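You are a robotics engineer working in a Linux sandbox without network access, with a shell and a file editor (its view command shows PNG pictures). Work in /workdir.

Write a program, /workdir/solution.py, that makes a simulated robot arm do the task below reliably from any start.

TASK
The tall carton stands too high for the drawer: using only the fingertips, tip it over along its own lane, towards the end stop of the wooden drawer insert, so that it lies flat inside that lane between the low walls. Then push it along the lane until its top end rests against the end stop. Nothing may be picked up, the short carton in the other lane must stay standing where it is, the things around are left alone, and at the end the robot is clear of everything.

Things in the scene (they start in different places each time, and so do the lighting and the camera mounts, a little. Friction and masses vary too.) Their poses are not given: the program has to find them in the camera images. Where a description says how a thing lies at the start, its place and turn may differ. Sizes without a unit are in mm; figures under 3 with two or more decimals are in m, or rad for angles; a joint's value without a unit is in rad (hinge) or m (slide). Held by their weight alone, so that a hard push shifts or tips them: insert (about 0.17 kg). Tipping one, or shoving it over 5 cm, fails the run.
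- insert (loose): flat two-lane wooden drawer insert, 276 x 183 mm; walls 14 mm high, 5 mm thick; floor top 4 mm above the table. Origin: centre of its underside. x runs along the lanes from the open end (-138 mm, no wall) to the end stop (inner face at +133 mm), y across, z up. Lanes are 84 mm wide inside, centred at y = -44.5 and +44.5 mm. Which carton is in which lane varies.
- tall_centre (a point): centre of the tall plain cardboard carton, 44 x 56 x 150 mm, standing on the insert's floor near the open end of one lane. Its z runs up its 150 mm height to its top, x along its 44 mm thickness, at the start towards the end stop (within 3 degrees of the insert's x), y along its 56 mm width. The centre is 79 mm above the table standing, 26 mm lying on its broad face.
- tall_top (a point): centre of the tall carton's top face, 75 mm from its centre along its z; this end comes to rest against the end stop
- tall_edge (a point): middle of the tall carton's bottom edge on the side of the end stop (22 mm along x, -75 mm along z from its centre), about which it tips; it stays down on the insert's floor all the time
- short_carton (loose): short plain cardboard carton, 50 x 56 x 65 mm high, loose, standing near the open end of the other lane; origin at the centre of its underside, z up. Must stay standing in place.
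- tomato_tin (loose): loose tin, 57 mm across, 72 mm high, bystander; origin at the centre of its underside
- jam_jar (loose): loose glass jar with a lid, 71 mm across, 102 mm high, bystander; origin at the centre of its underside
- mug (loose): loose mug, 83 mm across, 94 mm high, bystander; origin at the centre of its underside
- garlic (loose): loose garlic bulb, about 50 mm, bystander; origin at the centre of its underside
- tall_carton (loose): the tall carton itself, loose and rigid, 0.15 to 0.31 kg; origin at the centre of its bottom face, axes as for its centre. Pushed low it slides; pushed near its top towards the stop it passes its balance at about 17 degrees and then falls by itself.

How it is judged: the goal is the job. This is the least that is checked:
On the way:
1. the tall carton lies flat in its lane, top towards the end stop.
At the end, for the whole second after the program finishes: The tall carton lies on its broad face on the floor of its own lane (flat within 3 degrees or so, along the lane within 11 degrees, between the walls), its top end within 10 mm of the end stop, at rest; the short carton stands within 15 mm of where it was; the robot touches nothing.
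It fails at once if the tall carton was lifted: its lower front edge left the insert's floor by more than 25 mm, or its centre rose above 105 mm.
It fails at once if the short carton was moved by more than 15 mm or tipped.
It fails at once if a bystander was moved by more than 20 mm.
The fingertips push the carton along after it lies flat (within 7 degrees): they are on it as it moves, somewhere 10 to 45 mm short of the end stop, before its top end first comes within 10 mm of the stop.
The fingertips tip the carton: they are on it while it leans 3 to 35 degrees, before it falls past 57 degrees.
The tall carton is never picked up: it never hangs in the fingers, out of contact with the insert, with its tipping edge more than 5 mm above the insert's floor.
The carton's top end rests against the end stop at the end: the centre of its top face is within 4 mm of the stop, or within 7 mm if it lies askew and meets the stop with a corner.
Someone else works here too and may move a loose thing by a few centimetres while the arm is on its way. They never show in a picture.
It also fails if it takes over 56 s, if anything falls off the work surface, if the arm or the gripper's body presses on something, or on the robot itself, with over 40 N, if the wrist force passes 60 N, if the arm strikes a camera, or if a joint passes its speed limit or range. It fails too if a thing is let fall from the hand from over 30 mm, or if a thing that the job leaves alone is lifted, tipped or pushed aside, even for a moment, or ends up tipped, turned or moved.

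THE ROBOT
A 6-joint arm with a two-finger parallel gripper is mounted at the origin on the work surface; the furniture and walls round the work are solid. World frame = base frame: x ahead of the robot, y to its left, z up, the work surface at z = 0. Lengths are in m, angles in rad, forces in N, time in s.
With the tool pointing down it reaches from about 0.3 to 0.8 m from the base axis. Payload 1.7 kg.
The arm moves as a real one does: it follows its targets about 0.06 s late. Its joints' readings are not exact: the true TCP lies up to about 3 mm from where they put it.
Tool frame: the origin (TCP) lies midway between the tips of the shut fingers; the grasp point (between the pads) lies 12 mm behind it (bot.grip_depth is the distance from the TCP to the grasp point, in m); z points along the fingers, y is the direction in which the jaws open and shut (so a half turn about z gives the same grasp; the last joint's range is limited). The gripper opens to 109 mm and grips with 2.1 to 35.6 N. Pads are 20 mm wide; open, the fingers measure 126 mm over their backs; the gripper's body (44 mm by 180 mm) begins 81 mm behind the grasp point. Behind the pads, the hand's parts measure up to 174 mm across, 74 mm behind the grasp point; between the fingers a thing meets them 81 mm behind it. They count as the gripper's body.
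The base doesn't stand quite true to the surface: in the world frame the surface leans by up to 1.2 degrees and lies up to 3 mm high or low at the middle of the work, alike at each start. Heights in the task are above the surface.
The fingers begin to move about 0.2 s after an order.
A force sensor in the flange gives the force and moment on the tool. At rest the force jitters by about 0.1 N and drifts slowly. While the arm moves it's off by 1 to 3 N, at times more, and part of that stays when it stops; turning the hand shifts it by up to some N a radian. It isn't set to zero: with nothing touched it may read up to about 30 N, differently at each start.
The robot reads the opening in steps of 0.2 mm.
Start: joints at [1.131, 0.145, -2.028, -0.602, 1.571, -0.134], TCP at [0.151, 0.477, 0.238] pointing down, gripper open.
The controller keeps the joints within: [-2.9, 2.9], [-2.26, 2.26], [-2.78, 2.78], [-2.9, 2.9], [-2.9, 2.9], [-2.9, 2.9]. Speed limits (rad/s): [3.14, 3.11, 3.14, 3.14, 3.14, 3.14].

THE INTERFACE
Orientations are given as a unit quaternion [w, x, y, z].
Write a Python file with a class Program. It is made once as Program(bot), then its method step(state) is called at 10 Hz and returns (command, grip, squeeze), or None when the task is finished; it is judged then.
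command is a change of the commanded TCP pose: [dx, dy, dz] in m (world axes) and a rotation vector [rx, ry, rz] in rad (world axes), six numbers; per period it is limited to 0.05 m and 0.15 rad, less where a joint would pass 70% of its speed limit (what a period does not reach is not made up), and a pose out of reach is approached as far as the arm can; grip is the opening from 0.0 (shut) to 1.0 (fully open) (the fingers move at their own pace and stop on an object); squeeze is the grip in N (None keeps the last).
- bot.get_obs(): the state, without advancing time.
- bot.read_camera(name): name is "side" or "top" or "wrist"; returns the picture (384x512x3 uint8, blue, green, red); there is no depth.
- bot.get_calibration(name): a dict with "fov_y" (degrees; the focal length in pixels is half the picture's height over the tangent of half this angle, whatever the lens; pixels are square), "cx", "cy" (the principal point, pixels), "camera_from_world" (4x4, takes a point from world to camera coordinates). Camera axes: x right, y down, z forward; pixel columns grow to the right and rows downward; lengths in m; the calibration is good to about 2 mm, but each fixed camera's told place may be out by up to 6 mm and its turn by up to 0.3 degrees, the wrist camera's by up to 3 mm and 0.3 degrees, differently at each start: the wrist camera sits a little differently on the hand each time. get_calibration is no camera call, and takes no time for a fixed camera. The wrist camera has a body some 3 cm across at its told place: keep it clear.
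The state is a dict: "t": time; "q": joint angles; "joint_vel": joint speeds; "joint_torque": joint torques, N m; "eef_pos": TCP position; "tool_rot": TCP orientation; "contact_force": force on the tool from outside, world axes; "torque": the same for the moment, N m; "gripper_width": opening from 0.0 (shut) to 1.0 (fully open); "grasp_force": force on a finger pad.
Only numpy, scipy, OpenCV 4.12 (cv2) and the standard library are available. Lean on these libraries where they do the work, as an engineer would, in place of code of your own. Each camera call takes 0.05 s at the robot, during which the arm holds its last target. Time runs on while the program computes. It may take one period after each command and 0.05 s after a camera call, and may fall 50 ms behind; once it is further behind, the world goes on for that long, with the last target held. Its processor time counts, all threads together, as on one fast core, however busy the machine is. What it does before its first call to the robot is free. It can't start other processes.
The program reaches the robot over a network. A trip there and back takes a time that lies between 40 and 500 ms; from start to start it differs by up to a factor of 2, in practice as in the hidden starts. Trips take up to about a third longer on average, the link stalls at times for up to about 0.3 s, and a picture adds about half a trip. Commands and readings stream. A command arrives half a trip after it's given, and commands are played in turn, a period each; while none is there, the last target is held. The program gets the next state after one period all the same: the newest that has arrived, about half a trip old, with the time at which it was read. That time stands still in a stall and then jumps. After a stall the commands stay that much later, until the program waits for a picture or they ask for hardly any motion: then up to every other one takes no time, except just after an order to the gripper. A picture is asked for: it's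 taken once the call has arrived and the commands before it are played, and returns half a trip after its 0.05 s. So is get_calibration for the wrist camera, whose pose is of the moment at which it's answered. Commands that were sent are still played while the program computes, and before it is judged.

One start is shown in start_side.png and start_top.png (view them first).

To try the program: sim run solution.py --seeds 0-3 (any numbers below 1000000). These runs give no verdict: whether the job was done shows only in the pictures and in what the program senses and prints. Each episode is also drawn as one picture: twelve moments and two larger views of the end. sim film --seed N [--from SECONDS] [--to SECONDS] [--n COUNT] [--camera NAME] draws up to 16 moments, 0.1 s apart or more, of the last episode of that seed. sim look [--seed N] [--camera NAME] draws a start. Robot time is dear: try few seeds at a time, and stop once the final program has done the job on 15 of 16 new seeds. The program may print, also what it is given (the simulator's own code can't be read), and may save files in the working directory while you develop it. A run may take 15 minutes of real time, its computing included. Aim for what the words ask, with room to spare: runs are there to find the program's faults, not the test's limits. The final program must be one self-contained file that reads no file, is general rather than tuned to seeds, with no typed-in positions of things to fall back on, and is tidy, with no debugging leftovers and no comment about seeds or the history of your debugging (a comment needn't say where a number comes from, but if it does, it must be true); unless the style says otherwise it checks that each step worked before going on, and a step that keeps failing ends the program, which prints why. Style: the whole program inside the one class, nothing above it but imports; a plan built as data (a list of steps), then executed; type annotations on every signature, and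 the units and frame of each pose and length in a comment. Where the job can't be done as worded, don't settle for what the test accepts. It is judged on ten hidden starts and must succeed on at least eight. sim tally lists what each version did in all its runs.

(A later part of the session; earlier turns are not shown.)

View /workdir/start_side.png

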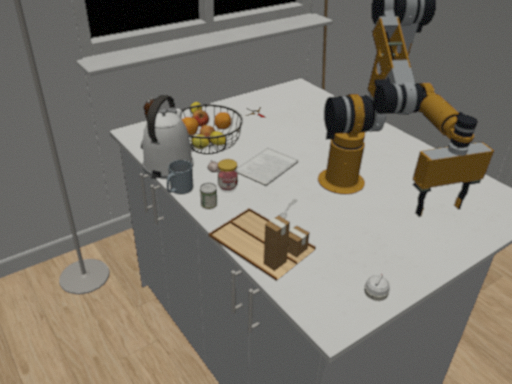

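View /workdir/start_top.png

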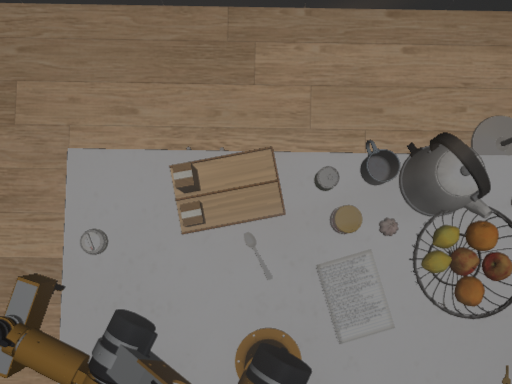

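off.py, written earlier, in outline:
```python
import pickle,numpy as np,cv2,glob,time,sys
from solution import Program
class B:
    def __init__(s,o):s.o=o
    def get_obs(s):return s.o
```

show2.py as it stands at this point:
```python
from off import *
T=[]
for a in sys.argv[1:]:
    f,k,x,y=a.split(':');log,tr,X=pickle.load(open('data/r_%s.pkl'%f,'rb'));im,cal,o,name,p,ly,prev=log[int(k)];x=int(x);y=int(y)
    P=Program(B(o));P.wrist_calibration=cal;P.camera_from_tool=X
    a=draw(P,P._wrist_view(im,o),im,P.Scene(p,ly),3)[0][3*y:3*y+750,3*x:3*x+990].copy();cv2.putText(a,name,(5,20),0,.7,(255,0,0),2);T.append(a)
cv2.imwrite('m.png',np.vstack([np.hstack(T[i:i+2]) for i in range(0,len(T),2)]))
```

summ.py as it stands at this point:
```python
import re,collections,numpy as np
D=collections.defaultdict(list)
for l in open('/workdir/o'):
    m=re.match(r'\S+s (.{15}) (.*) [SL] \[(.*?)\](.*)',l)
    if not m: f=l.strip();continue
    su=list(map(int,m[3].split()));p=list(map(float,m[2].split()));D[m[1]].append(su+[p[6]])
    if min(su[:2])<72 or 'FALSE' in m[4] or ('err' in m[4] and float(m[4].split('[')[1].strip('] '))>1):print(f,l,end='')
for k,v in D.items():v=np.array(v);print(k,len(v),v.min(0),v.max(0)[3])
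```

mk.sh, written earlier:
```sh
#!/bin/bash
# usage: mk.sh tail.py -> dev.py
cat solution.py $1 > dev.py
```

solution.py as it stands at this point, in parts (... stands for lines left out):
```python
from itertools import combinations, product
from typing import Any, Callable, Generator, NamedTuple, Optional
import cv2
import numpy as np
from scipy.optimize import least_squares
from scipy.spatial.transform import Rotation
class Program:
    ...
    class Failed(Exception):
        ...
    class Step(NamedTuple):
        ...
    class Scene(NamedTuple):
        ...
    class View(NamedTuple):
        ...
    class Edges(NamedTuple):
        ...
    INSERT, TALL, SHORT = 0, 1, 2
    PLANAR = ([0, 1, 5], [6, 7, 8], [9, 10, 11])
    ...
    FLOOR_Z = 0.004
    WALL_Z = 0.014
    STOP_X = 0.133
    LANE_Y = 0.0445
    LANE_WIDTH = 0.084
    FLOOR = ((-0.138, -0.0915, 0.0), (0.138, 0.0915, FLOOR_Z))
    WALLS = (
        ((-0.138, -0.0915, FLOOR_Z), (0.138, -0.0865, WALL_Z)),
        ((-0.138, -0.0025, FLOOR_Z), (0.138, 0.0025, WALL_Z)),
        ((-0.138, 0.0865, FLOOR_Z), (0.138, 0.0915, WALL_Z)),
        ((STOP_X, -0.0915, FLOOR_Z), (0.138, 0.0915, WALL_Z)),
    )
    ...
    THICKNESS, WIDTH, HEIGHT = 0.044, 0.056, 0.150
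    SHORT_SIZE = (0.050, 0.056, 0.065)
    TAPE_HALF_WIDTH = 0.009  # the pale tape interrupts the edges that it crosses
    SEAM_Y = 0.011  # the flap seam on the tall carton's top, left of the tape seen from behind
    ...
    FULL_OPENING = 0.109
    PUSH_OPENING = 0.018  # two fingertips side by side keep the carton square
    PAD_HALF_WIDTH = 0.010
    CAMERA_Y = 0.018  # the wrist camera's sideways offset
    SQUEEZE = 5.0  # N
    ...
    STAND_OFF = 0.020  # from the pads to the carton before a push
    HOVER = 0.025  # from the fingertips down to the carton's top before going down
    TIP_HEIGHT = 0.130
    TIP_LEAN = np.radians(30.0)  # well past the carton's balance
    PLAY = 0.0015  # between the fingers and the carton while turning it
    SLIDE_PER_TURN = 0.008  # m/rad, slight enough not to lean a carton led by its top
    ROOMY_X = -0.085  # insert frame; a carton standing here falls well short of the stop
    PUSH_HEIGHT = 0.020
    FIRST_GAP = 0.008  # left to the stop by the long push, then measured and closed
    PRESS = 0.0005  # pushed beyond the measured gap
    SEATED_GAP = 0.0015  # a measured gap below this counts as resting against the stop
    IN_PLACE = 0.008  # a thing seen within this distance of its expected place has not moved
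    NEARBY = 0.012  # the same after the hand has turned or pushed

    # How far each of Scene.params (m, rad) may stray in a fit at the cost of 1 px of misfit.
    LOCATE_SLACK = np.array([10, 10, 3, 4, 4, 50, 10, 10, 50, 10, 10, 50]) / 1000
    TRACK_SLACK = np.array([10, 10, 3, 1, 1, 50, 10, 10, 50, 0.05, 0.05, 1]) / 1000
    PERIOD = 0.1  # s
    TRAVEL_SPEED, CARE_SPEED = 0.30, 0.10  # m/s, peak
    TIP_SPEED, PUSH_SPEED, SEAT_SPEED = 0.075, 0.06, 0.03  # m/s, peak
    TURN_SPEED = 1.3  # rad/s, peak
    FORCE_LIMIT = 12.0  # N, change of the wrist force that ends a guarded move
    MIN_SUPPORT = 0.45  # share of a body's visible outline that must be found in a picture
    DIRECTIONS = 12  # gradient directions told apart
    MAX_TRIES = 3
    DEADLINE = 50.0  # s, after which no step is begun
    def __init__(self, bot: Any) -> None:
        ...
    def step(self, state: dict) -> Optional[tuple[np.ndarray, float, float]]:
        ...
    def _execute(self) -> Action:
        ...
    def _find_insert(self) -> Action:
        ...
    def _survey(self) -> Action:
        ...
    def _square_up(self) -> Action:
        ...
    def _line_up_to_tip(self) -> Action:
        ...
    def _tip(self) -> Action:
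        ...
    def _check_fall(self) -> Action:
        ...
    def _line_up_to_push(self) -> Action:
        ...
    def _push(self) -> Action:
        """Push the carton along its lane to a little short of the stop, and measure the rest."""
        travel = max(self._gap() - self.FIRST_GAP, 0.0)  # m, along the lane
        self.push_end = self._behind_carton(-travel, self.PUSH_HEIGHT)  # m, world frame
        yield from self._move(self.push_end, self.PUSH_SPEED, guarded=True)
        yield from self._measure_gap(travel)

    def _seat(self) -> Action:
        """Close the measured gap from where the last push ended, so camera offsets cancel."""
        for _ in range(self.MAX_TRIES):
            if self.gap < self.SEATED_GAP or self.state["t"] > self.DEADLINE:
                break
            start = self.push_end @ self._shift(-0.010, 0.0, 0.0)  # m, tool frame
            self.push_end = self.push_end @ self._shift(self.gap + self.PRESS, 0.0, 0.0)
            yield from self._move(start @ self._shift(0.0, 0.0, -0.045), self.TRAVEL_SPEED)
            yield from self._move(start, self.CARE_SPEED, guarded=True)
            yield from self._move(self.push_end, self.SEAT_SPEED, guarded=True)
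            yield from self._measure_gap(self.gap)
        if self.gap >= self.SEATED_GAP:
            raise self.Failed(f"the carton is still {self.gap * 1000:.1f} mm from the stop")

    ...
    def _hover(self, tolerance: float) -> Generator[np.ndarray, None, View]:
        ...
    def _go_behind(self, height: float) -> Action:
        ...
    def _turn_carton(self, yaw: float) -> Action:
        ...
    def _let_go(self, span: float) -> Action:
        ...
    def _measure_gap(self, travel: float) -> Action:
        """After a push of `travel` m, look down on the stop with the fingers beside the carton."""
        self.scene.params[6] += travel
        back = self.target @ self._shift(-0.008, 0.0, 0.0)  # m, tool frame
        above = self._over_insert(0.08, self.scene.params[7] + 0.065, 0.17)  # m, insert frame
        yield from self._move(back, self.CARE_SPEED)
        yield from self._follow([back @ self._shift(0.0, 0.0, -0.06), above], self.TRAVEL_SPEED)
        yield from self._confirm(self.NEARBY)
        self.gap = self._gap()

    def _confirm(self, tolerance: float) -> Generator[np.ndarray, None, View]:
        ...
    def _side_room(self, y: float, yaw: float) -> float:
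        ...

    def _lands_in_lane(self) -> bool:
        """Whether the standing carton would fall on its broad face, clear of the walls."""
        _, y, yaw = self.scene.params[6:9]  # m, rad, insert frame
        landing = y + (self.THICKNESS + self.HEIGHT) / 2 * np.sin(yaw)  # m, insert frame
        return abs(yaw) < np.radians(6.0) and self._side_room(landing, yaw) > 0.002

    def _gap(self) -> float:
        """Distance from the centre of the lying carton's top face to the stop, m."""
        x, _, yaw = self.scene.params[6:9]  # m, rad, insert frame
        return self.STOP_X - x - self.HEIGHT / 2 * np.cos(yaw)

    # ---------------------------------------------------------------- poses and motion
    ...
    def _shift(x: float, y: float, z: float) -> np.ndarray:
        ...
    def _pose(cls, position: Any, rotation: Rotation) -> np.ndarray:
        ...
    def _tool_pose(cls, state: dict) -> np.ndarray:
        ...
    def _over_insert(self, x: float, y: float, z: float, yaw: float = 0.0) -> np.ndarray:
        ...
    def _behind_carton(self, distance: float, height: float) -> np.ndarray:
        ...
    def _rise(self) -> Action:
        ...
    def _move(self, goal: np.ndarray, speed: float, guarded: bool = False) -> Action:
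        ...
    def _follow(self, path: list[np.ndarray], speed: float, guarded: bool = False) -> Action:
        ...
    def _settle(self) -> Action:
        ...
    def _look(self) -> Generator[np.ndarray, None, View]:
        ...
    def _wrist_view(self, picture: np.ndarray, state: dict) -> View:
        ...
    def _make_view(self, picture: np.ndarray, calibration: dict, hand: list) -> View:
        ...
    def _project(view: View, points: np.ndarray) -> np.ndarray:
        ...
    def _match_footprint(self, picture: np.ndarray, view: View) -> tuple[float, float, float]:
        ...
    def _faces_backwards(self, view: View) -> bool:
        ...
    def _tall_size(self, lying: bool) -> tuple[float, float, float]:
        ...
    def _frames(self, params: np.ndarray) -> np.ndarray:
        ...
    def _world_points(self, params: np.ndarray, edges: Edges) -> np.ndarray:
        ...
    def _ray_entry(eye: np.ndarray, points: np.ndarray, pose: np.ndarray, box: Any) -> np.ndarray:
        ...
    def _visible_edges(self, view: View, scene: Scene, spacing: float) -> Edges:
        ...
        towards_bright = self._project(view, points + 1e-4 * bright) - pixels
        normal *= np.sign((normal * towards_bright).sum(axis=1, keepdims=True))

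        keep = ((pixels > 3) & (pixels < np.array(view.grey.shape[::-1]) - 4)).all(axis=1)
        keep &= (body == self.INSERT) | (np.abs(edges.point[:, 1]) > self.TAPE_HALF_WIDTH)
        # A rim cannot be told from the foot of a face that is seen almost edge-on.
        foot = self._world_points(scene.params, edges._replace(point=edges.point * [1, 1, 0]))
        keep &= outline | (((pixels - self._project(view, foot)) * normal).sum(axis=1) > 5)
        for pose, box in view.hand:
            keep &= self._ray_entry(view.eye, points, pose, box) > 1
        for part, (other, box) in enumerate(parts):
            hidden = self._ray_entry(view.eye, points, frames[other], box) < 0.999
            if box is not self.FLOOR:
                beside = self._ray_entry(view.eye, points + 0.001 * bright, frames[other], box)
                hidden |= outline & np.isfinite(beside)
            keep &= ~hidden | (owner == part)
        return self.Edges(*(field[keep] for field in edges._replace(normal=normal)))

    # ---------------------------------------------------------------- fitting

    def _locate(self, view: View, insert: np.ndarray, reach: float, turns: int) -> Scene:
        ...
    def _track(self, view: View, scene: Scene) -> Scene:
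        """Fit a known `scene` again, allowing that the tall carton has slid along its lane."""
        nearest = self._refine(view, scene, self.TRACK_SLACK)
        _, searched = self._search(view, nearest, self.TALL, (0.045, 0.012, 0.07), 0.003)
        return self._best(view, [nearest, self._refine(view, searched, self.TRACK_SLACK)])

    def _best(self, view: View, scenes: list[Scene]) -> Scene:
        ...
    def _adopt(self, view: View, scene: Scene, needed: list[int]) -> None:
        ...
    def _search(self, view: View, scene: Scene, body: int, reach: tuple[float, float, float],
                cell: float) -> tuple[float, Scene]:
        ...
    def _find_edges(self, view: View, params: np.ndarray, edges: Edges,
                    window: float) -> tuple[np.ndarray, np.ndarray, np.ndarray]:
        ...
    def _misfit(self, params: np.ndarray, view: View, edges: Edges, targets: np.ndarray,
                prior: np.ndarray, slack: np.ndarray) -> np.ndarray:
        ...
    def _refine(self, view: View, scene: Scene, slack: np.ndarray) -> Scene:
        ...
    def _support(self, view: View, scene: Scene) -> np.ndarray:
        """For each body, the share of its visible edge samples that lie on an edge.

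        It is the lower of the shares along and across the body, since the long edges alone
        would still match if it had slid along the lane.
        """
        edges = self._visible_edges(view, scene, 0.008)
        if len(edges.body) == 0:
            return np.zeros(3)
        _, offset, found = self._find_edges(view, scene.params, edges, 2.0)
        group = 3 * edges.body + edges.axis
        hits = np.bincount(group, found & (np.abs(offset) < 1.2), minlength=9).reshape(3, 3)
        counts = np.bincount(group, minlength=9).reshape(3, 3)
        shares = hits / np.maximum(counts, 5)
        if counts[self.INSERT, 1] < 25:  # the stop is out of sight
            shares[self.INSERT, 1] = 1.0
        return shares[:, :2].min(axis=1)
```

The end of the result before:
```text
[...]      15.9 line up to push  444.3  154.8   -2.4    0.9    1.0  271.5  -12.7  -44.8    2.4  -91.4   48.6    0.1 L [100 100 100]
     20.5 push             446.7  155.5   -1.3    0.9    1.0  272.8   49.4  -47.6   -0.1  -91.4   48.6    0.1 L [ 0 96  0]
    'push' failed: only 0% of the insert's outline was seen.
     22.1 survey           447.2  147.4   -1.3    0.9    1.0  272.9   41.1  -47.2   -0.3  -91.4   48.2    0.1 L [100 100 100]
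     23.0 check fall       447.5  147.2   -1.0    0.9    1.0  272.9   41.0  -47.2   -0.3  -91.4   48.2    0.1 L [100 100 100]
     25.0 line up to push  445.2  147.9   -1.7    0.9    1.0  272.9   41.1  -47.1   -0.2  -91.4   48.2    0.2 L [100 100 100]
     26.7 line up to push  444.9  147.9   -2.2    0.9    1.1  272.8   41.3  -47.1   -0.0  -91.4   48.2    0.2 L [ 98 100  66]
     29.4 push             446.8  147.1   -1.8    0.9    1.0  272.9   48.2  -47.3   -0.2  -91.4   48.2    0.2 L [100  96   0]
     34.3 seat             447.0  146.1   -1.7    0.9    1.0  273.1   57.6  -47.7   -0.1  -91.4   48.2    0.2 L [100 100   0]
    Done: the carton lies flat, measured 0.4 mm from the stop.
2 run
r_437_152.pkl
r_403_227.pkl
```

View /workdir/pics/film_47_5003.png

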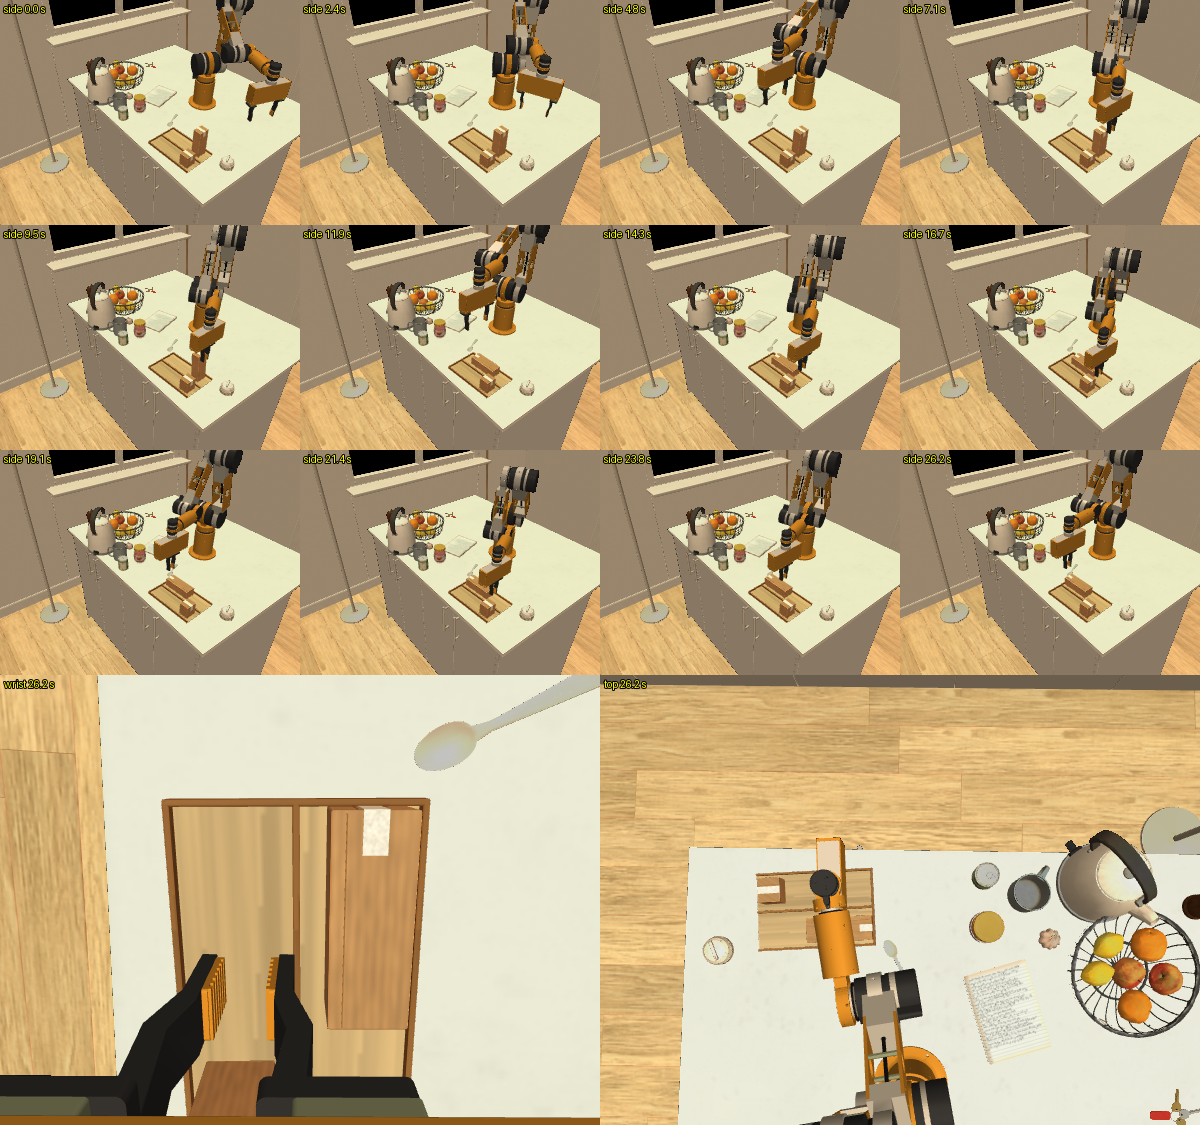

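```bash
cd /workdir; export OMP_NUM_THREADS=1 OPENBLAS_NUM_THREADS=1; python3 - <<'E'
from off import *
log,tr,X=pickle.load(open('data/r_437_152.pkl','rb'));T=[t for t in tr if 16.2<t[0]<19.2]
for t in T:print('%.1f'%t[0],t[2]*1e3,t[3]-T[0][3])
log,tr,X=pickle.load(open('data/r_403_227.pkl','rb'));rng=np.random.default_rng(0)
for k in (-2,-1):
  im,cal,o,name,p,ly,prev=log[k]
  P=Program(B(o));P.wrist_calibration=cal;P.camera_from_tool=X
  for i in range(25):
    n=np.clip(im+rng.normal(0,1.5,im.shape),0,255).astype(np.uint8);v=P._wrist_view(n,o)
    q=prev[0].copy();q[6]+=rng.uniform(-.002,.003);q[:2]+=rng.uniform(-.001,.001,2)
    a=P._refine(v,P.Scene(q,True),P.TRACK_SLACK);_,b=P._search(v,a,1,(0.045,.012,.07),.003);b=P._refine(v,b,P.TRACK_SLACK)
    if max(abs(a.params[6]-p[6]),abs(b.params[6]-p[6]))>.001:print(name,'%.1f'%(a.params[6]*1e3),P._support(v,a),'%.1f'%(b.params[6]*1e3),P._support(v,b))
E
```

```text
16.3 [393.25 267.3   23.74] [0. 0. 0.]
16.3 [393.15 265.86  23.65] [-0.68 -0.91  0.31]
16.3 [393.15 265.86  23.65] [-0.68 -0.91  0.31]
16.6 [393.53 261.09  23.51] [ 0.15 -0.28 -0.2 ]
16.7 [393.5  261.19  23.55] [ 0.03 -0.28 -0.3 ]
16.8 [393.8  260.8   23.72] [ 0.03 -0.33  0.15]
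16.9 [393.78 259.38  23.66] [ 0.02 -0.05  0.27]
17.0 [393.75 256.71  23.51] [-0.48 -0.34 -0.29]
17.1 [393.81 253.8   23.42] [-0.2   0.16 -0.43]
17.2 [393.88 249.87  23.38] [-0.35  2.33 -1.31]
17.3 [393.99 245.4   23.32] [-0.65  1.45 -1.58]
17.4 [394.11 240.34  23.26] [ 0.2   1.23 -1.64]
17.5 [394.26 234.88  23.22] [-0.46  1.51 -2.17]
17.6 [394.55 229.27  23.33] [-0.98  0.49 -2.58]
17.7 [394.86 223.57  23.47] [-0.91  0.77 -1.74]
17.8 [395.08 218.45  23.62] [-1.39  1.1  -2.12]
17.9 [395.43 212.55  23.86] [-0.47  0.91 -1.22]
18.0 [395.7  208.24  24.06] [-0.86 -0.18 -1.77]
18.1 [395.95 203.17  24.08] [-0.05  1.64 -0.64]
18.2 [396.32 198.98  23.99] [-0.97  3.13  2.95]
18.3 [396.47 196.09  23.85] [-0.37  4.11  4.91]
18.4 [396.1  192.5   23.22] [-0.13  3.87  4.69]
18.5 [395.82 190.44  22.81] [-0.31  4.7   4.73]
18.6 [395.64 189.04  22.54] [0.47 3.56 4.58]
18.7 [395.62 188.77  22.49] [0.69 3.48 3.68]
18.8 [395.38 188.88  22.39] [ 0.61 -0.56 -0.07]
18.9 [393.93 192.28  21.66] [-0.19 -0.24 -0.27]
19.0 [393.77 194.81  21.34] [-0.12  0.07 -0.06]
19.1 [392.57 194.91  23.68] [-0.37 -1.27 -1.28]
19.2 [393.86 195.31  36.03] [-0.27 -0.77 -1.06]
push 52.9 [0.99 0.   0.  ] 47.1 [1. 1. 0.]
push 84.7 [0.94 0.   0.  ] 47.1 [1. 1. 0.]
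push 52.1 [0.99 0.   0.  ] 47.1 [1. 1. 0.]
push 53.0 [0.99 0.   0.  ] 47.1 [1. 1. 0.]
seat 57.3 [1.   0.41 0.  ] 63.2 [1.   0.59 0.  ]
seat 57.3 [1.   0.44 0.  ] 63.2 [1.   0.59 0.  ]
seat 57.3 [1.   0.47 0.  ] 63.2 [1.   0.59 0.  ]
seat 57.3 [1.   0.44 0.  ] 63.2 [1.   0.59 0.  ]
seat 57.3 [1.   0.41 0.  ] 63.2 [1.   0.59 0.  ]
seat 57.3 [1.   0.47 0.  ] 63.2 [1.   0.59 0.  ]
seat 57.3 [1.   0.41 0.  ] 63.2 [1.   0.59 0.  ]
seat 57.3 [1.   0.41 0.  ] 63.2 [1.   0.59 0.  ]
seat 57.3 [1.   0.44 0.  ] 63.2 [1.   0.59 0.  ]
seat 57.4 [1.   0.58 0.  ] 63.2 [1.   0.59 0.  ]
seat 57.3 [1.   0.41 0.  ] 63.2 [1.   0.59 0.  ]
seat 57.3 [1.   0.54 0.  ] 63.2 [1.   0.59 0.  ]
seat 57.3 [1.   0.41 0.  ] 63.2 [1.   0.59 0.  ]
seat 57.3 [1.   0.44 0.  ] 63.2 [1.   0.59 0.  ]
seat 57.4 [1.   0.58 0.  ] 63.2 [1.   0.59 0.  ]
seat 57.3 [1.  0.5 0. ] 63.2 [1.   0.59 0.  ]
seat 57.3 [1.   0.47 0.  ] 63.2 [1.   0.59 0.  ]
seat 57.3 [1.   0.47 0.  ] 63.2 [1.   0.59 0.  ]
```

```bash
cd /workdir; cat > push.py <<'E'
import pickle,numpy as np,glob,sys
np.set_printoptions(precision=1,suppress=True,linewidth=220)
for f in sys.argv[1:] or sorted(glob.glob('data/r_*')):
    log,tr,X=pickle.load(open(f,'rb'));i=next(k for k,t in enumerate(tr) if t[1]=='push');T=tr[i:i+60]
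    p=[l for l in log if l[3]=='check fall'][0][4];d=np.array([np.cos(p[5]),np.sin(p[5]),0])
    P=np.array([t[2] for t in T]);F=np.array([t[3] for t in T])-tr[i-4][3];s=(P-P[0])@d*1e3;z=(P[:,2]-P[0,2])*1e3+s*p[4]
    n=np.argmax(z>8) ;n=s[:n].argmax()+1
    q=[l for l in log if l[3]=='push'][0][4]
    print(f[7:14],'z ',z[2:n:2],'\n        Fz',F[2:n:2,2],'insert %.1f'%((q[:2]-p[:2])@d[:2]*1e3))
E
python3 push.py; python3 show2.py 403_227:-1:130:70 403_227:-2:130:70
```

View /workdir/m.png

```text
344_255 z  [-0.2 -1.2 -1.7 -1.6 -1.6 -1.8 -1.8 -1.9 -1.9] 
        Fz [-0.1  0.2  0.3  0.1  1.7  1.5  2.   1.8  1.1] insert 0.8
353_249 z  [0.4 0.3 0.4 0.4 0.5 0.6 0.6 0.4 0.3] 
        Fz [-0.8 -0.6 -0.2 -0.6  0.6  2.   2.5  3.1  2.3] insert 0.8
355_236 z  [0.9 1.2 1.3 1.3 1.4 1.4 1.5 1.5 1.5] 
        Fz [-0.8 -0.3 -0.1 -0.3 -0.3  0.1  1.3  2.   1.3] insert 0.9
356_247 z  [ 0.2  0.5  0.6  0.3 -0.2 -0.7 -0.7 -0.6] 
        Fz [0.7 0.8 0.4 2.7 3.  2.1 1.1 1.7] insert 1.1
361_219 z  [-0.7 -0.6 -0.7 -0.7 -0.6 -0.6 -0.6 -0.6] 
        Fz [ 0.8 -0.2  0.1  0.3  0.6  0.9  1.4  2.4] insert 0.7
367_242 z  [0.7 1.1 1.2 1.2 1.2 1.2 1.2 1.2 1.2 1.2] 
        Fz [ 0.  -0.  -0.4 -1.3  0.4 -0.5 -0.5 -0.7 -0.1 -0.5] insert 0.5
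376_238 z  [0.3 0.8 0.8 0.8 0.9 0.9 0.9 1.  1.  1. ] 
        Fz [-0.3 -0.4 -1.3 -1.4 -1.2 -1.1 -1.  -0.1  0.7  0.8] insert 0.4
397_261 z  [1.3 1.3 1.5 1.5 1.6 1.7 1.7 1.7] 
        Fz [ 0.6  0.1 -0.6 -0.1  0.4  1.5  1.4  2. ] insert 0.9
403_227 z  [-0.6 -0.3 -0.4 -0.4 -0.3  0.1  0.6  0.8] 
        Fz [-0.  -1.4 -0.1 -1.6 -1.8 -1.5 -0.8 -0.7] insert 0.9
403_255 z  [-0.6 -0.7 -0.7 -0.7 -0.6 -0.6 -0.6] 
        Fz [0.9 0.5 0.8 0.8 1.2 3.  3.7] insert 0.7
411_258 z  [-0.8  1.3  1.7  1.7  1.8  1.8  1.8  1.8  1.8  1.8] 
        Fz [-0.2 -1.1 -0.6 -1.1 -0.8 -1.6 -0.4 -0.5  0.5  0.3] insert 1.1
413_243 z  [-0.4 -0.5 -0.5 -0.5 -0.4 -0.4 -0.4 -0.4] 
        Fz [-0.1  1.   0.6  0.4  2.   1.9  2.5  2.9] insert 0.3
413_259 z  [-1.  -1.  -1.1 -1.1 -1.  -1.  -0.9 -0.9 -0.9] 
        Fz [-0.5 -0.1  0.1 -0.6  0.1  0.4  0.5  1.2  1.8] insert 0.2
417_159 z  [-1.  -1.  -1.2 -1.2 -1.1 -1.1 -1.1 -1.1 -1.1 -1.1] 
        Fz [ 0.5  0.   0.3 -0.1 -0.6 -0.1  0.3  0.8  2.9  2.5] insert 0.0
419_231 z  [0.2 0.2 0.2 0.2 0.2 0.2 0.2 0.2] 
        Fz [-0.1  0.1 -0.4 -0.2 -0.3 -0.8  0.3 -0. ] insert 0.4
421_144 z  [0.1 0.4 0.9 1.6 1.2 0.5 0.3 0.2] 
        Fz [-0.7 -0.3 -1.4 -2.2  2.2  2.1  1.7  1.5] insert 1.0
424_246 z  [-0.3 -0.5 -1.  -1.  -1.  -0.9 -0.7] 
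        Fz [ 0.5  0.4  1.9  2.   0.6 -0.8  0.2] insert 0.8
426_216 z  [1.1 1.1 1.1 1.1 1.1 1.1 1.2 1.2] 
        Fz [ 0.1  0.1  0.4 -0.8  0.1  1.1  0.3  0.1] insert -0.1
437_147 z  [-1.1 -1.4 -1.6 -1.6 -1.6 -1.6 -1.7 -1.7 -1.7] 
        Fz [ 0.1  0.4 -0.2  0.1  1.4  1.3 -0.2  0.7  0.5] insert 0.2
437_152 z  [-0.1 -0.1  0.1 -0.1 -0.   0.1  0.5  1.1  1.5  1.4  0.4  0.1] 
        Fz [ 0.6 -0.   0.5 -0.2 -1.3 -1.9 -1.5 -0.9 -0.4  5.2  5.   4. ] insert -0.7
439_200 z  [1.7 1.8 1.9 1.9 1.9 1.9 1.9 1.9 1.9] 
        Fz [-0.1 -0.4  0.1 -0.9 -1.2 -0.8 -0.7 -1.1 -0.5] insert -0.2
444_104 z  [ 0.  -0.6 -0.8 -0.8 -0.8 -0.8 -0.9 -1. ] 
        Fz [-0.5 -0.5 -0.6  0.4  1.8  1.6  1.6  1.5] insert 0.4
448_113 z  [0.4 0.5 0.5 0.6 0.6 0.7 0.7 0.8 0.7 0.6] 
        Fz [-0.2  0.3 -1.  -0.6 -0.2  0.3  0.6  1.7  1.8  1.5] insert 0.4
```

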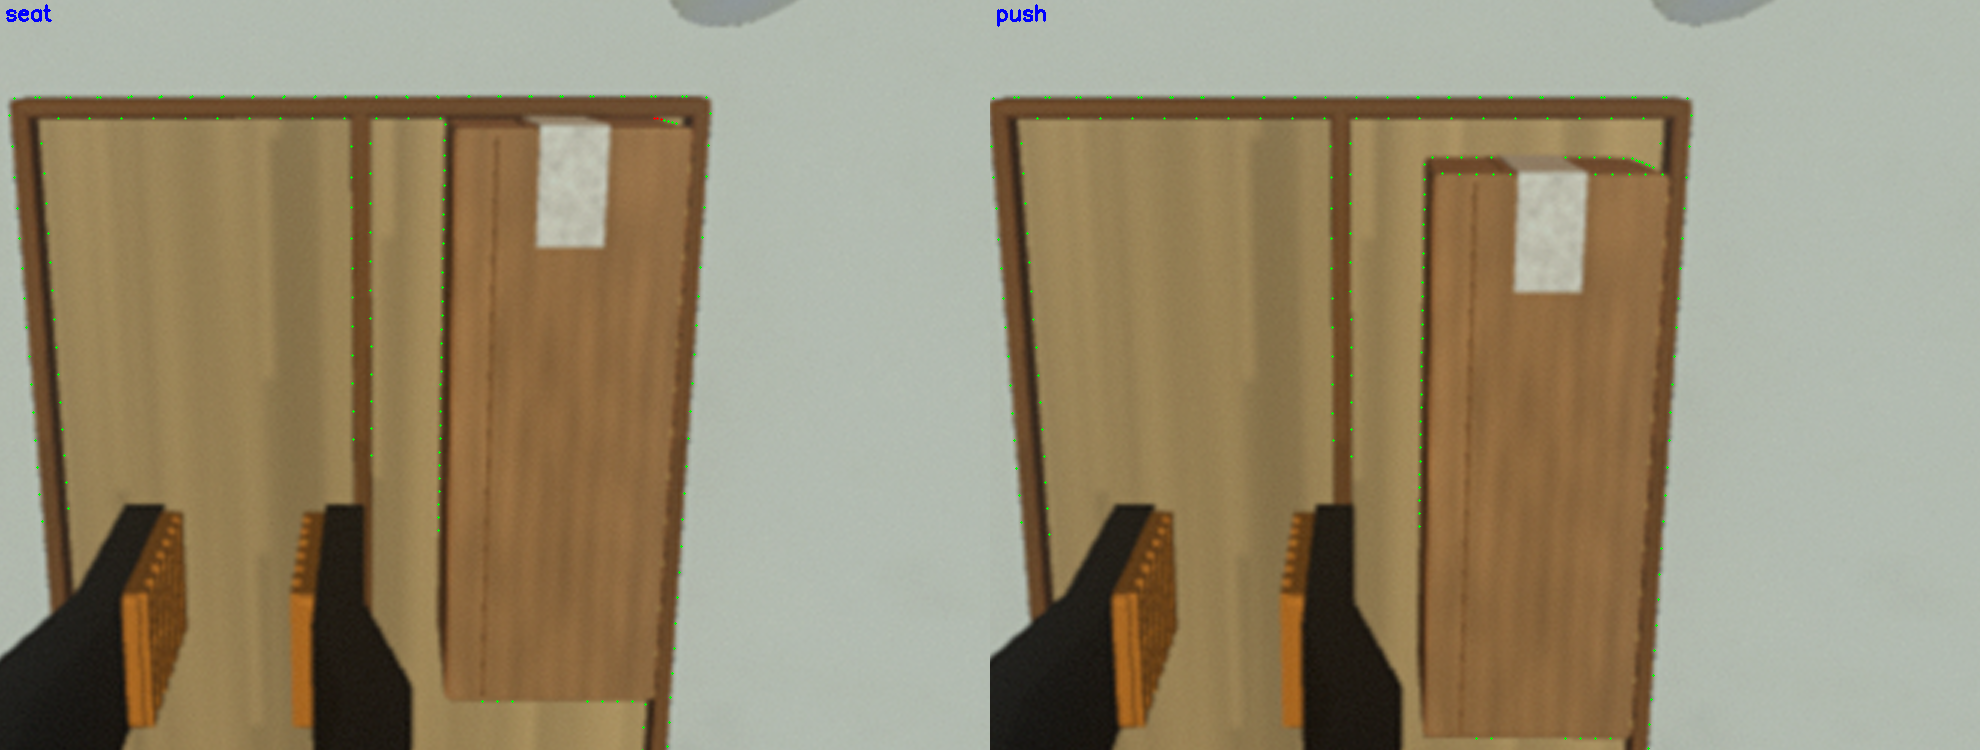

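```bash
cd /workdir; python3 - <<'E'
s=open('solution.py').read()
def rep(a,b):
    global s
    assert a in s,a
    s=s.replace(a,b)
rep("    PUSH_HEIGHT = 0.020\n","    PUSH_HEIGHT = 0.014\n    PUSH_SLOPE = 0.15  # pushes climb, or pad friction can press the carton down and drag the insert\n")
rep('''        self.push_end = self._behind_carton(-travel, self.PUSH_HEIGHT)  # m, world frame
''','''        height = self.PUSH_HEIGHT + self.PUSH_SLOPE * (self.STAND_OFF / 2 + travel)  # m
        self.push_end = self._behind_carton(-travel, height)  # m, world frame
''')
rep('''            start = self.push_end @ self._shift(-0.010, 0.0, 0.0)  # m, tool frame
            self.push_end = self.push_end @ self._shift(self.gap + self.PRESS, 0.0, 0.0)
''','''            run_up, travel = self.STAND_OFF / 2, self.gap + self.PRESS  # m, along the lane
            dip = self.PUSH_SLOPE * (run_up + travel)  # m
            start = self.push_end @ self._shift(-run_up, 0.0, dip)  # m, tool frame
            self.push_end = self.push_end @ self._shift(travel, 0.0, 0.0)  # m, tool frame
''')
rep('''        return self._best(view, [nearest, self._refine(view, searched, self.TRACK_SLACK)])
''','''        return self._best(view, [nearest, self._refine(view, searched, self.TRACK_SLACK)])
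''')
rep('''        shares = hits / np.maximum(counts, 5)
''','''        shares = hits / np.maximum(counts, 5)
        if scene.lying and self._gap(scene) < -self.SEATED_GAP:  # it cannot be inside the stop
            shares[self.TALL] = 0.0
''')
rep('''    def _gap(self) -> float:''','''    def _gap(self, scene: Scene) -> float:''')
rep("        x, _, yaw = self.scene.params[6:9]","        x, _, yaw = scene.params[6:9]")
rep("self._gap()","self._gap(self.scene)")
rep('''        keep &= outline | (((pixels - self._project(view, foot)) * normal).sum(axis=1) > 5)
''','''        keep &= outline | (((pixels - self._project(view, foot)) * normal).sum(axis=1) > 5)
''')
open('solution.py','w').write(s)
E
cp t_dev.py t_lift.py; cat >> t_lift.py <<'E'
    def _measure_gap(s,travel):
        if s.name=='push':
            yield from s._settle(); a=s.bot.read_camera('wrist'); oa=s.bot.get_obs()
            yield from s._move(s.target@s._shift(-0.005,0,0),0.05)
            yield from s._settle(); yield np.zeros(6); b=s.bot.read_camera('wrist'); ob=s.bot.get_obs()
            print('   force',oa['contact_force']-ob['contact_force'],(oa['eef_pos']-ob['eef_pos'])*1e3)
            cv2.imwrite('data/lift_%03d.png'%(s.log[0][4][0]*1000),np.hstack([a,b]))
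        yield from super()._measure_gap(travel)
E
./mk.sh t_lift.py; sim run dev.py --seeds 5007,44,105 | grep -E "seed|peaks|push|seat|force|Done|fall"; python3 push.py $(ls -t data/r_* | head -3); python3 -c "
import cv2,glob,numpy as np
cv2.imwrite('m.png',cv2.resize(np.vstack([cv2.imread(f)[:300] for f in sorted(glob.glob('data/lift*'))]),None,fx=1.8,fy=1.8))"
```

View /workdir/m.png

```text
seed 5007: ran (27.52 s, 1.49 s of it while the program computed)
  peaks (forces smoothed over 0.04 s; joint_speed as a share of its limit): {'wrist_N': 2.76, 'joint_speed': 0.35}
     11.6 check fall       448.0  154.7   -0.9    0.9    0.9  271.6  -12.3  -44.8    2.0  -91.5   48.0    0.0 L [100 100 100]
     13.8 line up to push  445.0  154.8   -1.7    0.8    0.9  271.5  -12.5  -44.5    2.2  -91.5   48.5    0.1 L [100 100 100]
     15.2 line up to push  444.3  154.6   -2.3    0.8    0.9  271.5  -12.5  -44.4    2.3  -91.5   48.7    0.1 L [100 100  91]
       force [-0.4  2.3 -1.4] [ 0.  -5.  -0.3]
     20.9 push             447.0  154.4   -1.8    0.8    0.9  271.5   49.4  -47.8   -0.1  -91.5   48.7    0.1 L [100  96   0]
     26.1 seat             447.2  153.4   -1.6    0.8    0.9  271.7   57.5  -48.1   -0.1  -91.5   48.7    0.1 L [100 100   0]
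    Done: the carton lies flat, measured 0.5 mm from the stop.
seed 44: ran (26.5 s, 1.58 s of it while the program computed)
  peaks (forces smoothed over 0.04 s; joint_speed as a share of its limit): {'wrist_N': 1.91, 'joint_speed': 0.32}
     11.2 check fall       353.1  251.3    3.1    0.2    1.2  281.8    2.1   45.3   -0.8 -102.8  -41.5   -0.2 L [100 100 100]
     13.1 line up to push  352.2  250.3    0.4    0.3    1.2  281.8    1.9   45.4   -0.8 -102.8  -41.7   -0.2 L [ 93 100  96]
     14.7 line up to push  352.4  250.2    0.3    0.2    1.3  281.8    2.2   45.3   -0.8 -102.8  -41.9   -0.2 L [ 92 100 100]
       force [-0.   0.5  0.2] [ 0.8 -5.  -0.6]
     19.9 push             353.2  250.1    2.1    0.1    1.3  281.8   48.6   45.8   -0.0 -102.8  -41.9   -0.2 L [100  96   0]
     25.1 seat             353.3  249.6    2.2    0.1    1.3  281.7   57.4   45.5   -0.1 -102.8  -41.9   -0.2 L [100  88   0]
    Done: the carton lies flat, measured 0.6 mm from the stop.
seed 105: ran (34.71 s, 1.98 s of it while the program computed)
  peaks (forces smoothed over 0.04 s; joint_speed as a share of its limit): {'wrist_N': 2.94, 'joint_speed': 0.43}
     19.6 check fall       398.0  248.2    0.5    0.0    1.0  270.3   15.7   47.1    0.1  -95.8  -46.8    1.5 L [100  95 100]
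     22.1 line up to push  397.0  248.1   -0.6    0.1    1.0  270.4   15.2   47.2   -0.1  -95.8  -47.1    1.5 L [ 80 100  94]
     23.6 line up to push  396.9  248.2   -0.7    0.0    1.1  270.4   15.7   47.3   -0.1  -95.8  -47.3    1.5 L [ 92 100 100]
       force [-0.4  1.1  0.3] [-0.4 -5.2 -1.2]
     28.2 push             397.2  247.3   -0.2   -0.0    1.0  270.4   49.5   47.5    0.2  -95.8  -47.3    1.5 L [99 96  0]
     33.2 seat             397.3  246.7   -0.1   -0.1    1.0  270.3   57.5   47.3    0.2  -95.8  -47.3    1.5 L [100 100   0]
    Done: the carton lies flat, measured 0.5 mm from the stop.
seed 44 drawn, picture: /workdir/pics/film_52_44.png
seed 105 drawn, picture: /workdir/pics/film_52_105.png
seed 5007 drawn, picture: /workdir/pics/film_52_5007.png
403_255 z  [-0.1  0.5  1.8  3.5  5.1  6.1  6.3] 
        Fz [-0.3 -0.  -1.5 -1.5 -0.7 -0.8  0. ] insert 0.9
437_152 z  [-0.6 -1.   0.2  1.4  1.4  3.5  5.2  6.9] 
        Fz [ 0.   0.4  0.1 -0.4 -0.4 -0.5 -0.8 -1.3] insert 0.2
353_249 z  [-0.5  0.5  1.7  3.2  4.8  6.5  7.7] 
        Fz [ 0.2 -0.9 -1.  -0.5 -0.7 -0.5 -0.9] insert 1.2
```

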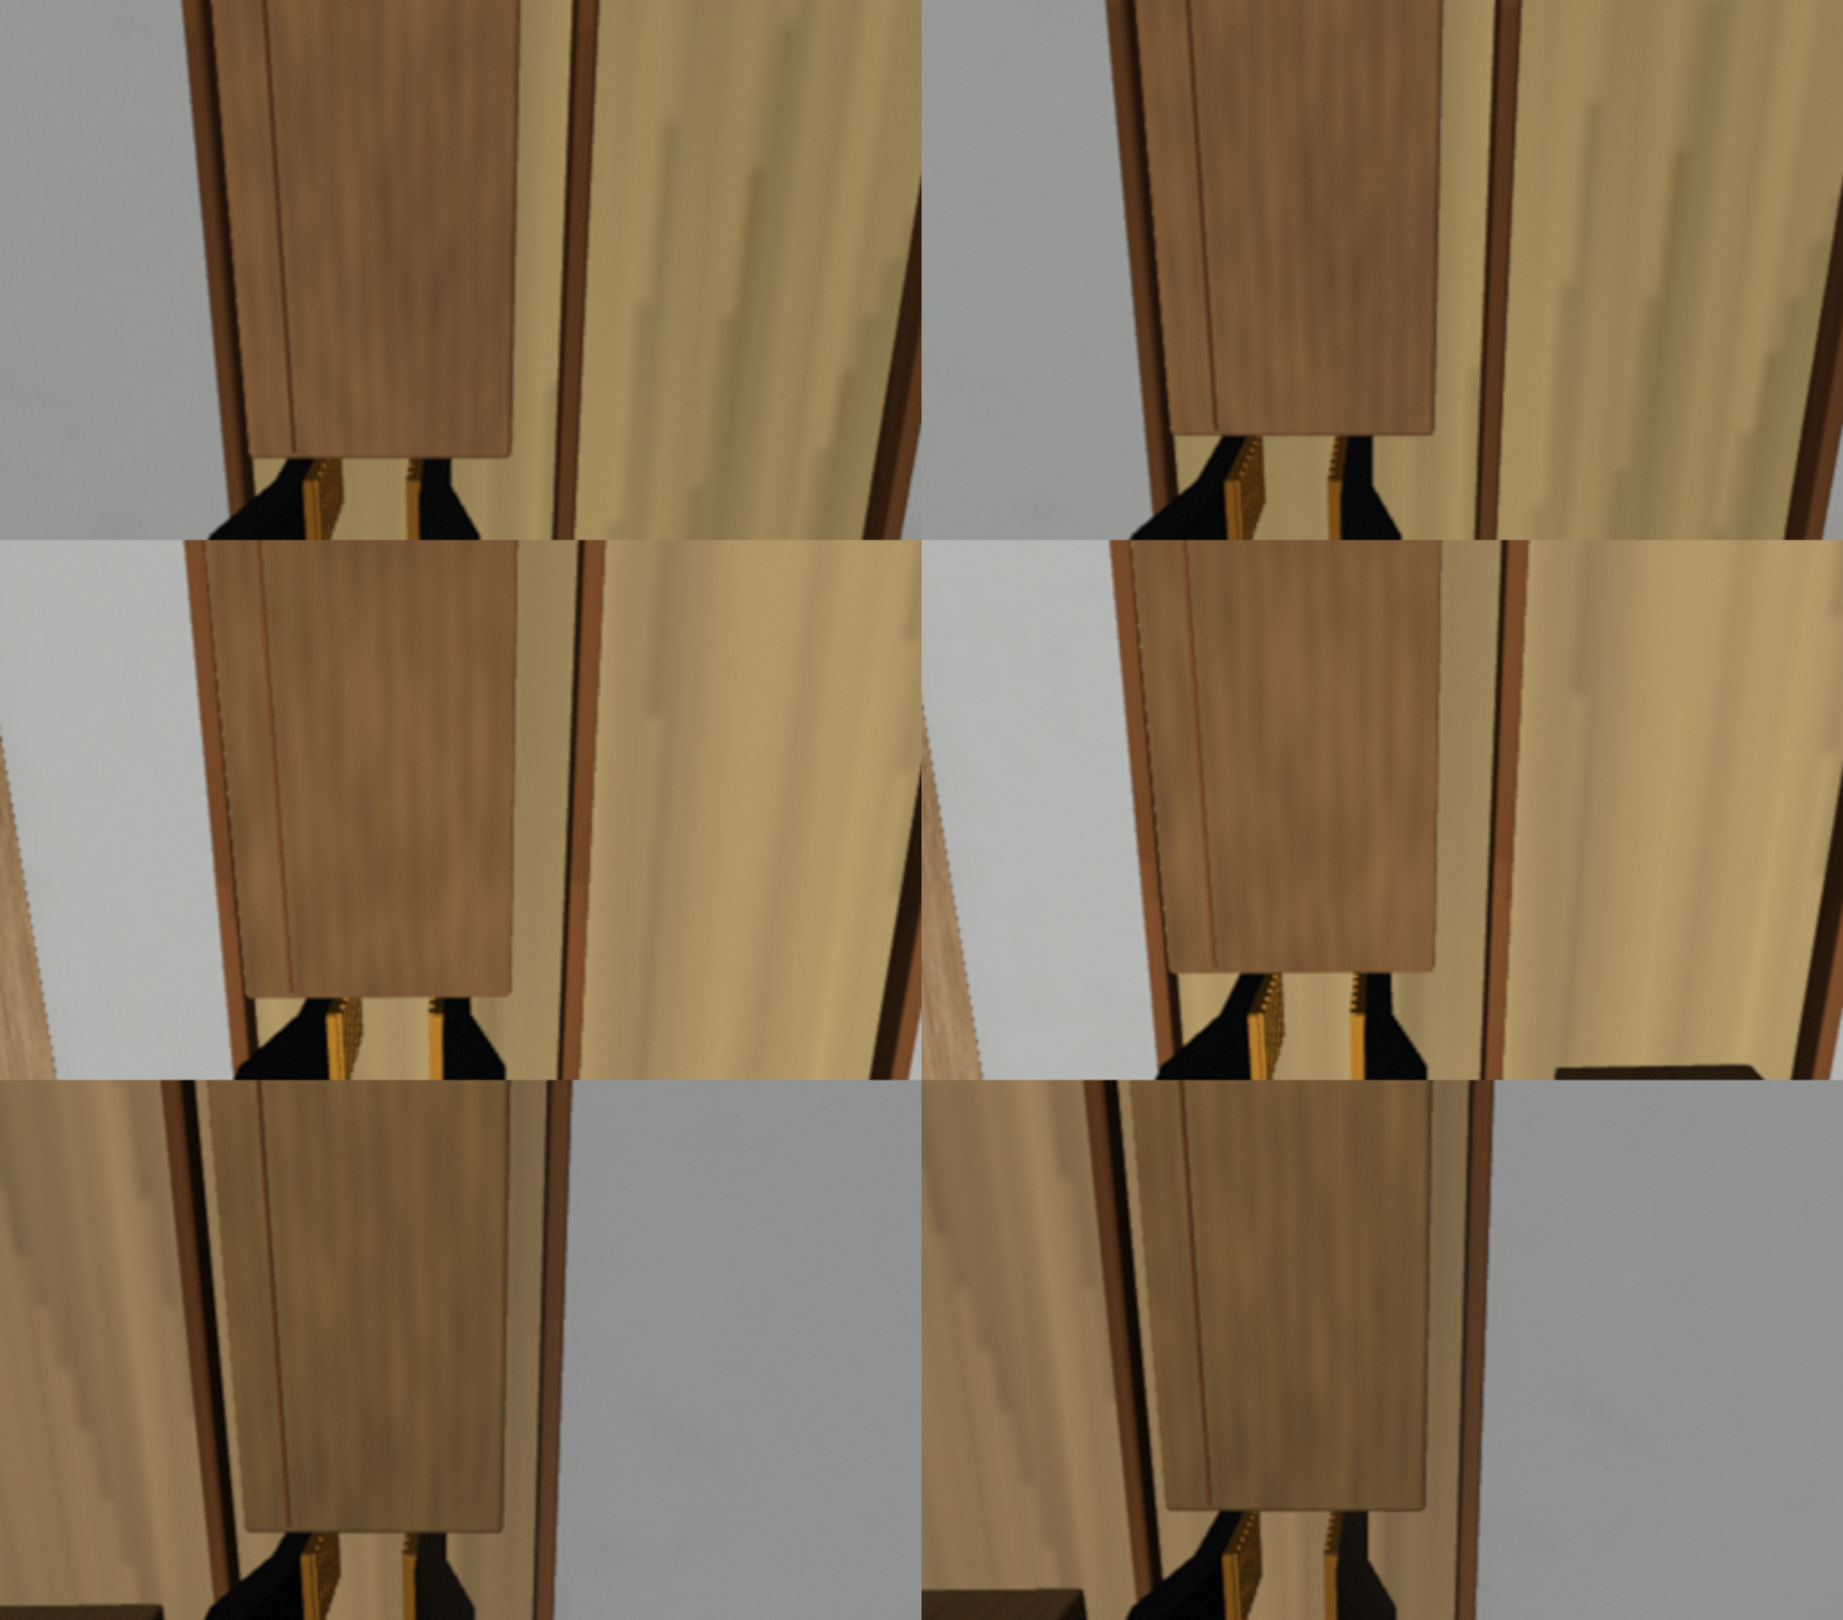

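```bash
cd /workdir; sed -i 's/points + 0.001 \* bright/points + 0.0025 * bright/' solution.py; cat > reg3.py <<'E'
from off import *
from multiprocessing import Pool
def one(f):
  log,tr,X=pickle.load(open(f,'rb'));rng=np.random.default_rng(0);out=f
  for name0 in('push','seat'):
    im,cal,o,name,p,ly,prev=[l for l in log if l[3]==name0][-1]
    P=Program(B(o));P.wrist_calibration=cal;P.camera_from_tool=X;G=[];S=[]
    for i in range(8):
        n=np.clip(im+rng.normal(0,1.5,im.shape),0,255).astype(np.uint8);v=P._wrist_view(n,o)
        q=prev[0].copy();q[6]+=rng.uniform(-.002,.003);q[:2]+=rng.uniform(-.001,.001,2)
        a=P._track(v,P.Scene(q,True));G.append(P._gap(a)*1e3);S.append(P._support(v,a)[:2])
    out+='  %s gap %.1f..%.1f sup %s'%(name,min(G),max(G),np.min(S,0))
  return out
if __name__=='__main__':
    for r in Pool(4).imap(one,sorted(glob.glob('data/r_*'))):print(r)
E
export OMP_NUM_THREADS=1 OPENBLAS_NUM_THREADS=1; python3 reg3.py; python3 reg.py > o; python3 summ.py
```

```text
data/r_344_255.pkl  push gap 10.2..10.3 sup [1.   0.96]  seat gap 0.5..0.5 sup [1. 1.]
data/r_353_249.pkl  push gap 9.4..9.4 sup [0.99 0.96]  seat gap 0.6..0.6 sup [1. 1.]
data/r_355_236.pkl  push gap 10.4..10.4 sup [1.   0.96]  seat gap 0.4..0.5 sup [1. 1.]
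data/r_356_247.pkl  push gap 10.8..10.8 sup [0.99 0.96]  seat gap 0.5..0.5 sup [1. 1.]
data/r_361_219.pkl  push gap 10.7..11.0 sup [1.   0.96]  seat gap 0.5..0.6 sup [1. 1.]
data/r_367_242.pkl  push gap 9.2..9.2 sup [1.   0.96]  seat gap 0.5..0.5 sup [1. 1.]
data/r_376_238.pkl  push gap 10.5..10.5 sup [1.   0.96]  seat gap 0.4..0.4 sup [1. 1.]
data/r_397_261.pkl  push gap 10.8..10.8 sup [1. 1.]  seat gap 0.4..0.5 sup [1.  0.9]
data/r_403_227.pkl  push gap 10.8..10.9 sup [1. 1.]  seat gap 0.6..0.7 sup [1.   0.58]
data/r_403_255.pkl  push gap 8.5..8.5 sup [0.99 0.96]  seat gap 0.5..0.5 sup [1. 1.]
data/r_411_258.pkl  push gap 10.9..10.9 sup [1. 1.]  seat gap 0.5..0.5 sup [1. 1.]
data/r_413_243.pkl  push gap 7.9..8.1 sup [1. 1.]  seat gap 0.4..0.4 sup [1. 1.]
data/r_413_259.pkl  push gap 10.4..10.4 sup [1.   0.96]  seat gap 0.3..0.4 sup [1. 1.]
data/r_417_159.pkl  push gap 11.1..11.2 sup [1.   0.96]  seat gap 0.3..0.4 sup [1. 1.]
data/r_419_231.pkl  push gap 9.3..9.3 sup [1.   0.96]  seat gap 0.3..0.4 sup [1. 1.]
data/r_421_144.pkl  push gap 8.5..8.7 sup [1.   0.84]  seat gap 0.8..0.9 sup [1.   0.33]
data/r_424_246.pkl  push gap 10.5..10.6 sup [1. 1.]  seat gap 0.4..0.4 sup [1. 1.]
data/r_426_216.pkl  push gap 8.0..8.0 sup [1.   0.93]  seat gap 0.3..0.4 sup [1.  0.8]
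data/r_437_147.pkl  push gap 10.2..10.4 sup [1.   0.96]  seat gap 0.6..0.7 sup [1.   0.64]
data/r_437_152.pkl  push gap 8.4..8.6 sup [1.   0.96]  seat gap 0.4..0.7 sup [1.   0.62]
data/r_439_200.pkl  push gap 6.9..6.9 sup [1.   0.96]  seat gap 0.4..0.4 sup [1. 1.]
data/r_444_104.pkl  push gap 7.7..7.8 sup [1.   0.97]  seat gap 0.6..0.6 sup [1.   0.92]
data/r_448_113.pkl  push gap 7.9..8.0 sup [1.   0.96]  seat gap 0.6..0.6 sup [1. 1.]
data/r_356_247.pkl 0.4s square up        361.0  242.6    0.1    0.1    1.2  275.1  -76.0  -47.1  -74.3  -94.9   41.8   -1.0 S [100  70 100] 
data/r_361_219.pkl 1.2s survey           367.5  221.0    1.4   -0.1    1.0  264.1    6.4   41.6   -0.4 -104.0  -48.6    1.3 L [100 100 100] perturbed err [52.9]
data/r_367_242.pkl 0.4s line up to push  371.1  249.5   -2.5    0.2    0.8  276.1   -9.0   52.2    2.1  -92.9  -48.4   -0.9 L [93 60 95] 
data/r_403_227.pkl 0.4s seat             404.2  233.6    0.2    0.1    1.1  273.6   57.3  -50.5   -0.2  -96.3   46.8    0.2 L [100  58   0] 
data/r_411_258.pkl 0.5s line up to push  406.9  261.2   -0.4    0.4    0.8  281.0  -11.7   52.2    2.0 -104.2  -43.0    2.1 L [ 97  57 100] 
data/r_424_246.pkl 0.3s square up        421.7  245.3    1.1   -0.1    0.7  273.2  -80.0  -46.7    0.1  -97.2   44.1   -2.0 S [100  70  92] 
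data/r_437_147.pkl 0.3s seat             443.0  141.7   -1.0    0.4    0.8  279.4   57.3  -47.1   -0.2  -96.6   45.6   -2.0 L [100  64   0] 
data/r_439_200.pkl 0.3s line up to push  442.2  192.8   -2.5   -0.3    0.7  258.0   -0.6   51.8    1.8 -106.5  -46.4    1.9 L [ 98  54 100] 
data/r_444_104.pkl 0.4s square up        446.7  110.2   -0.2    0.4    0.9  268.9  -88.3  -50.5  -89.7  -99.4   40.9   -2.0 S [100  55  84] 
find insert     23 [  98.    85.    60.  -105.7] -66.9
survey          25 [  99.    83.    91.  -106.4] 6.4
square up       45 [  96.    55.     0.  -106.2] -66.3
line up to tip  23 [  95.    80.    66.  -106.2] -79.3
check fall      25 [100.   83.   93.  -12.3] 15.7
line up to push 47 [ 82.   54.   73.  -12.4] 15.7
push            23 [98.  92.   0.  46.9] 51.1
seat            23 [100.   58.    0.   57.3] 57.7
```

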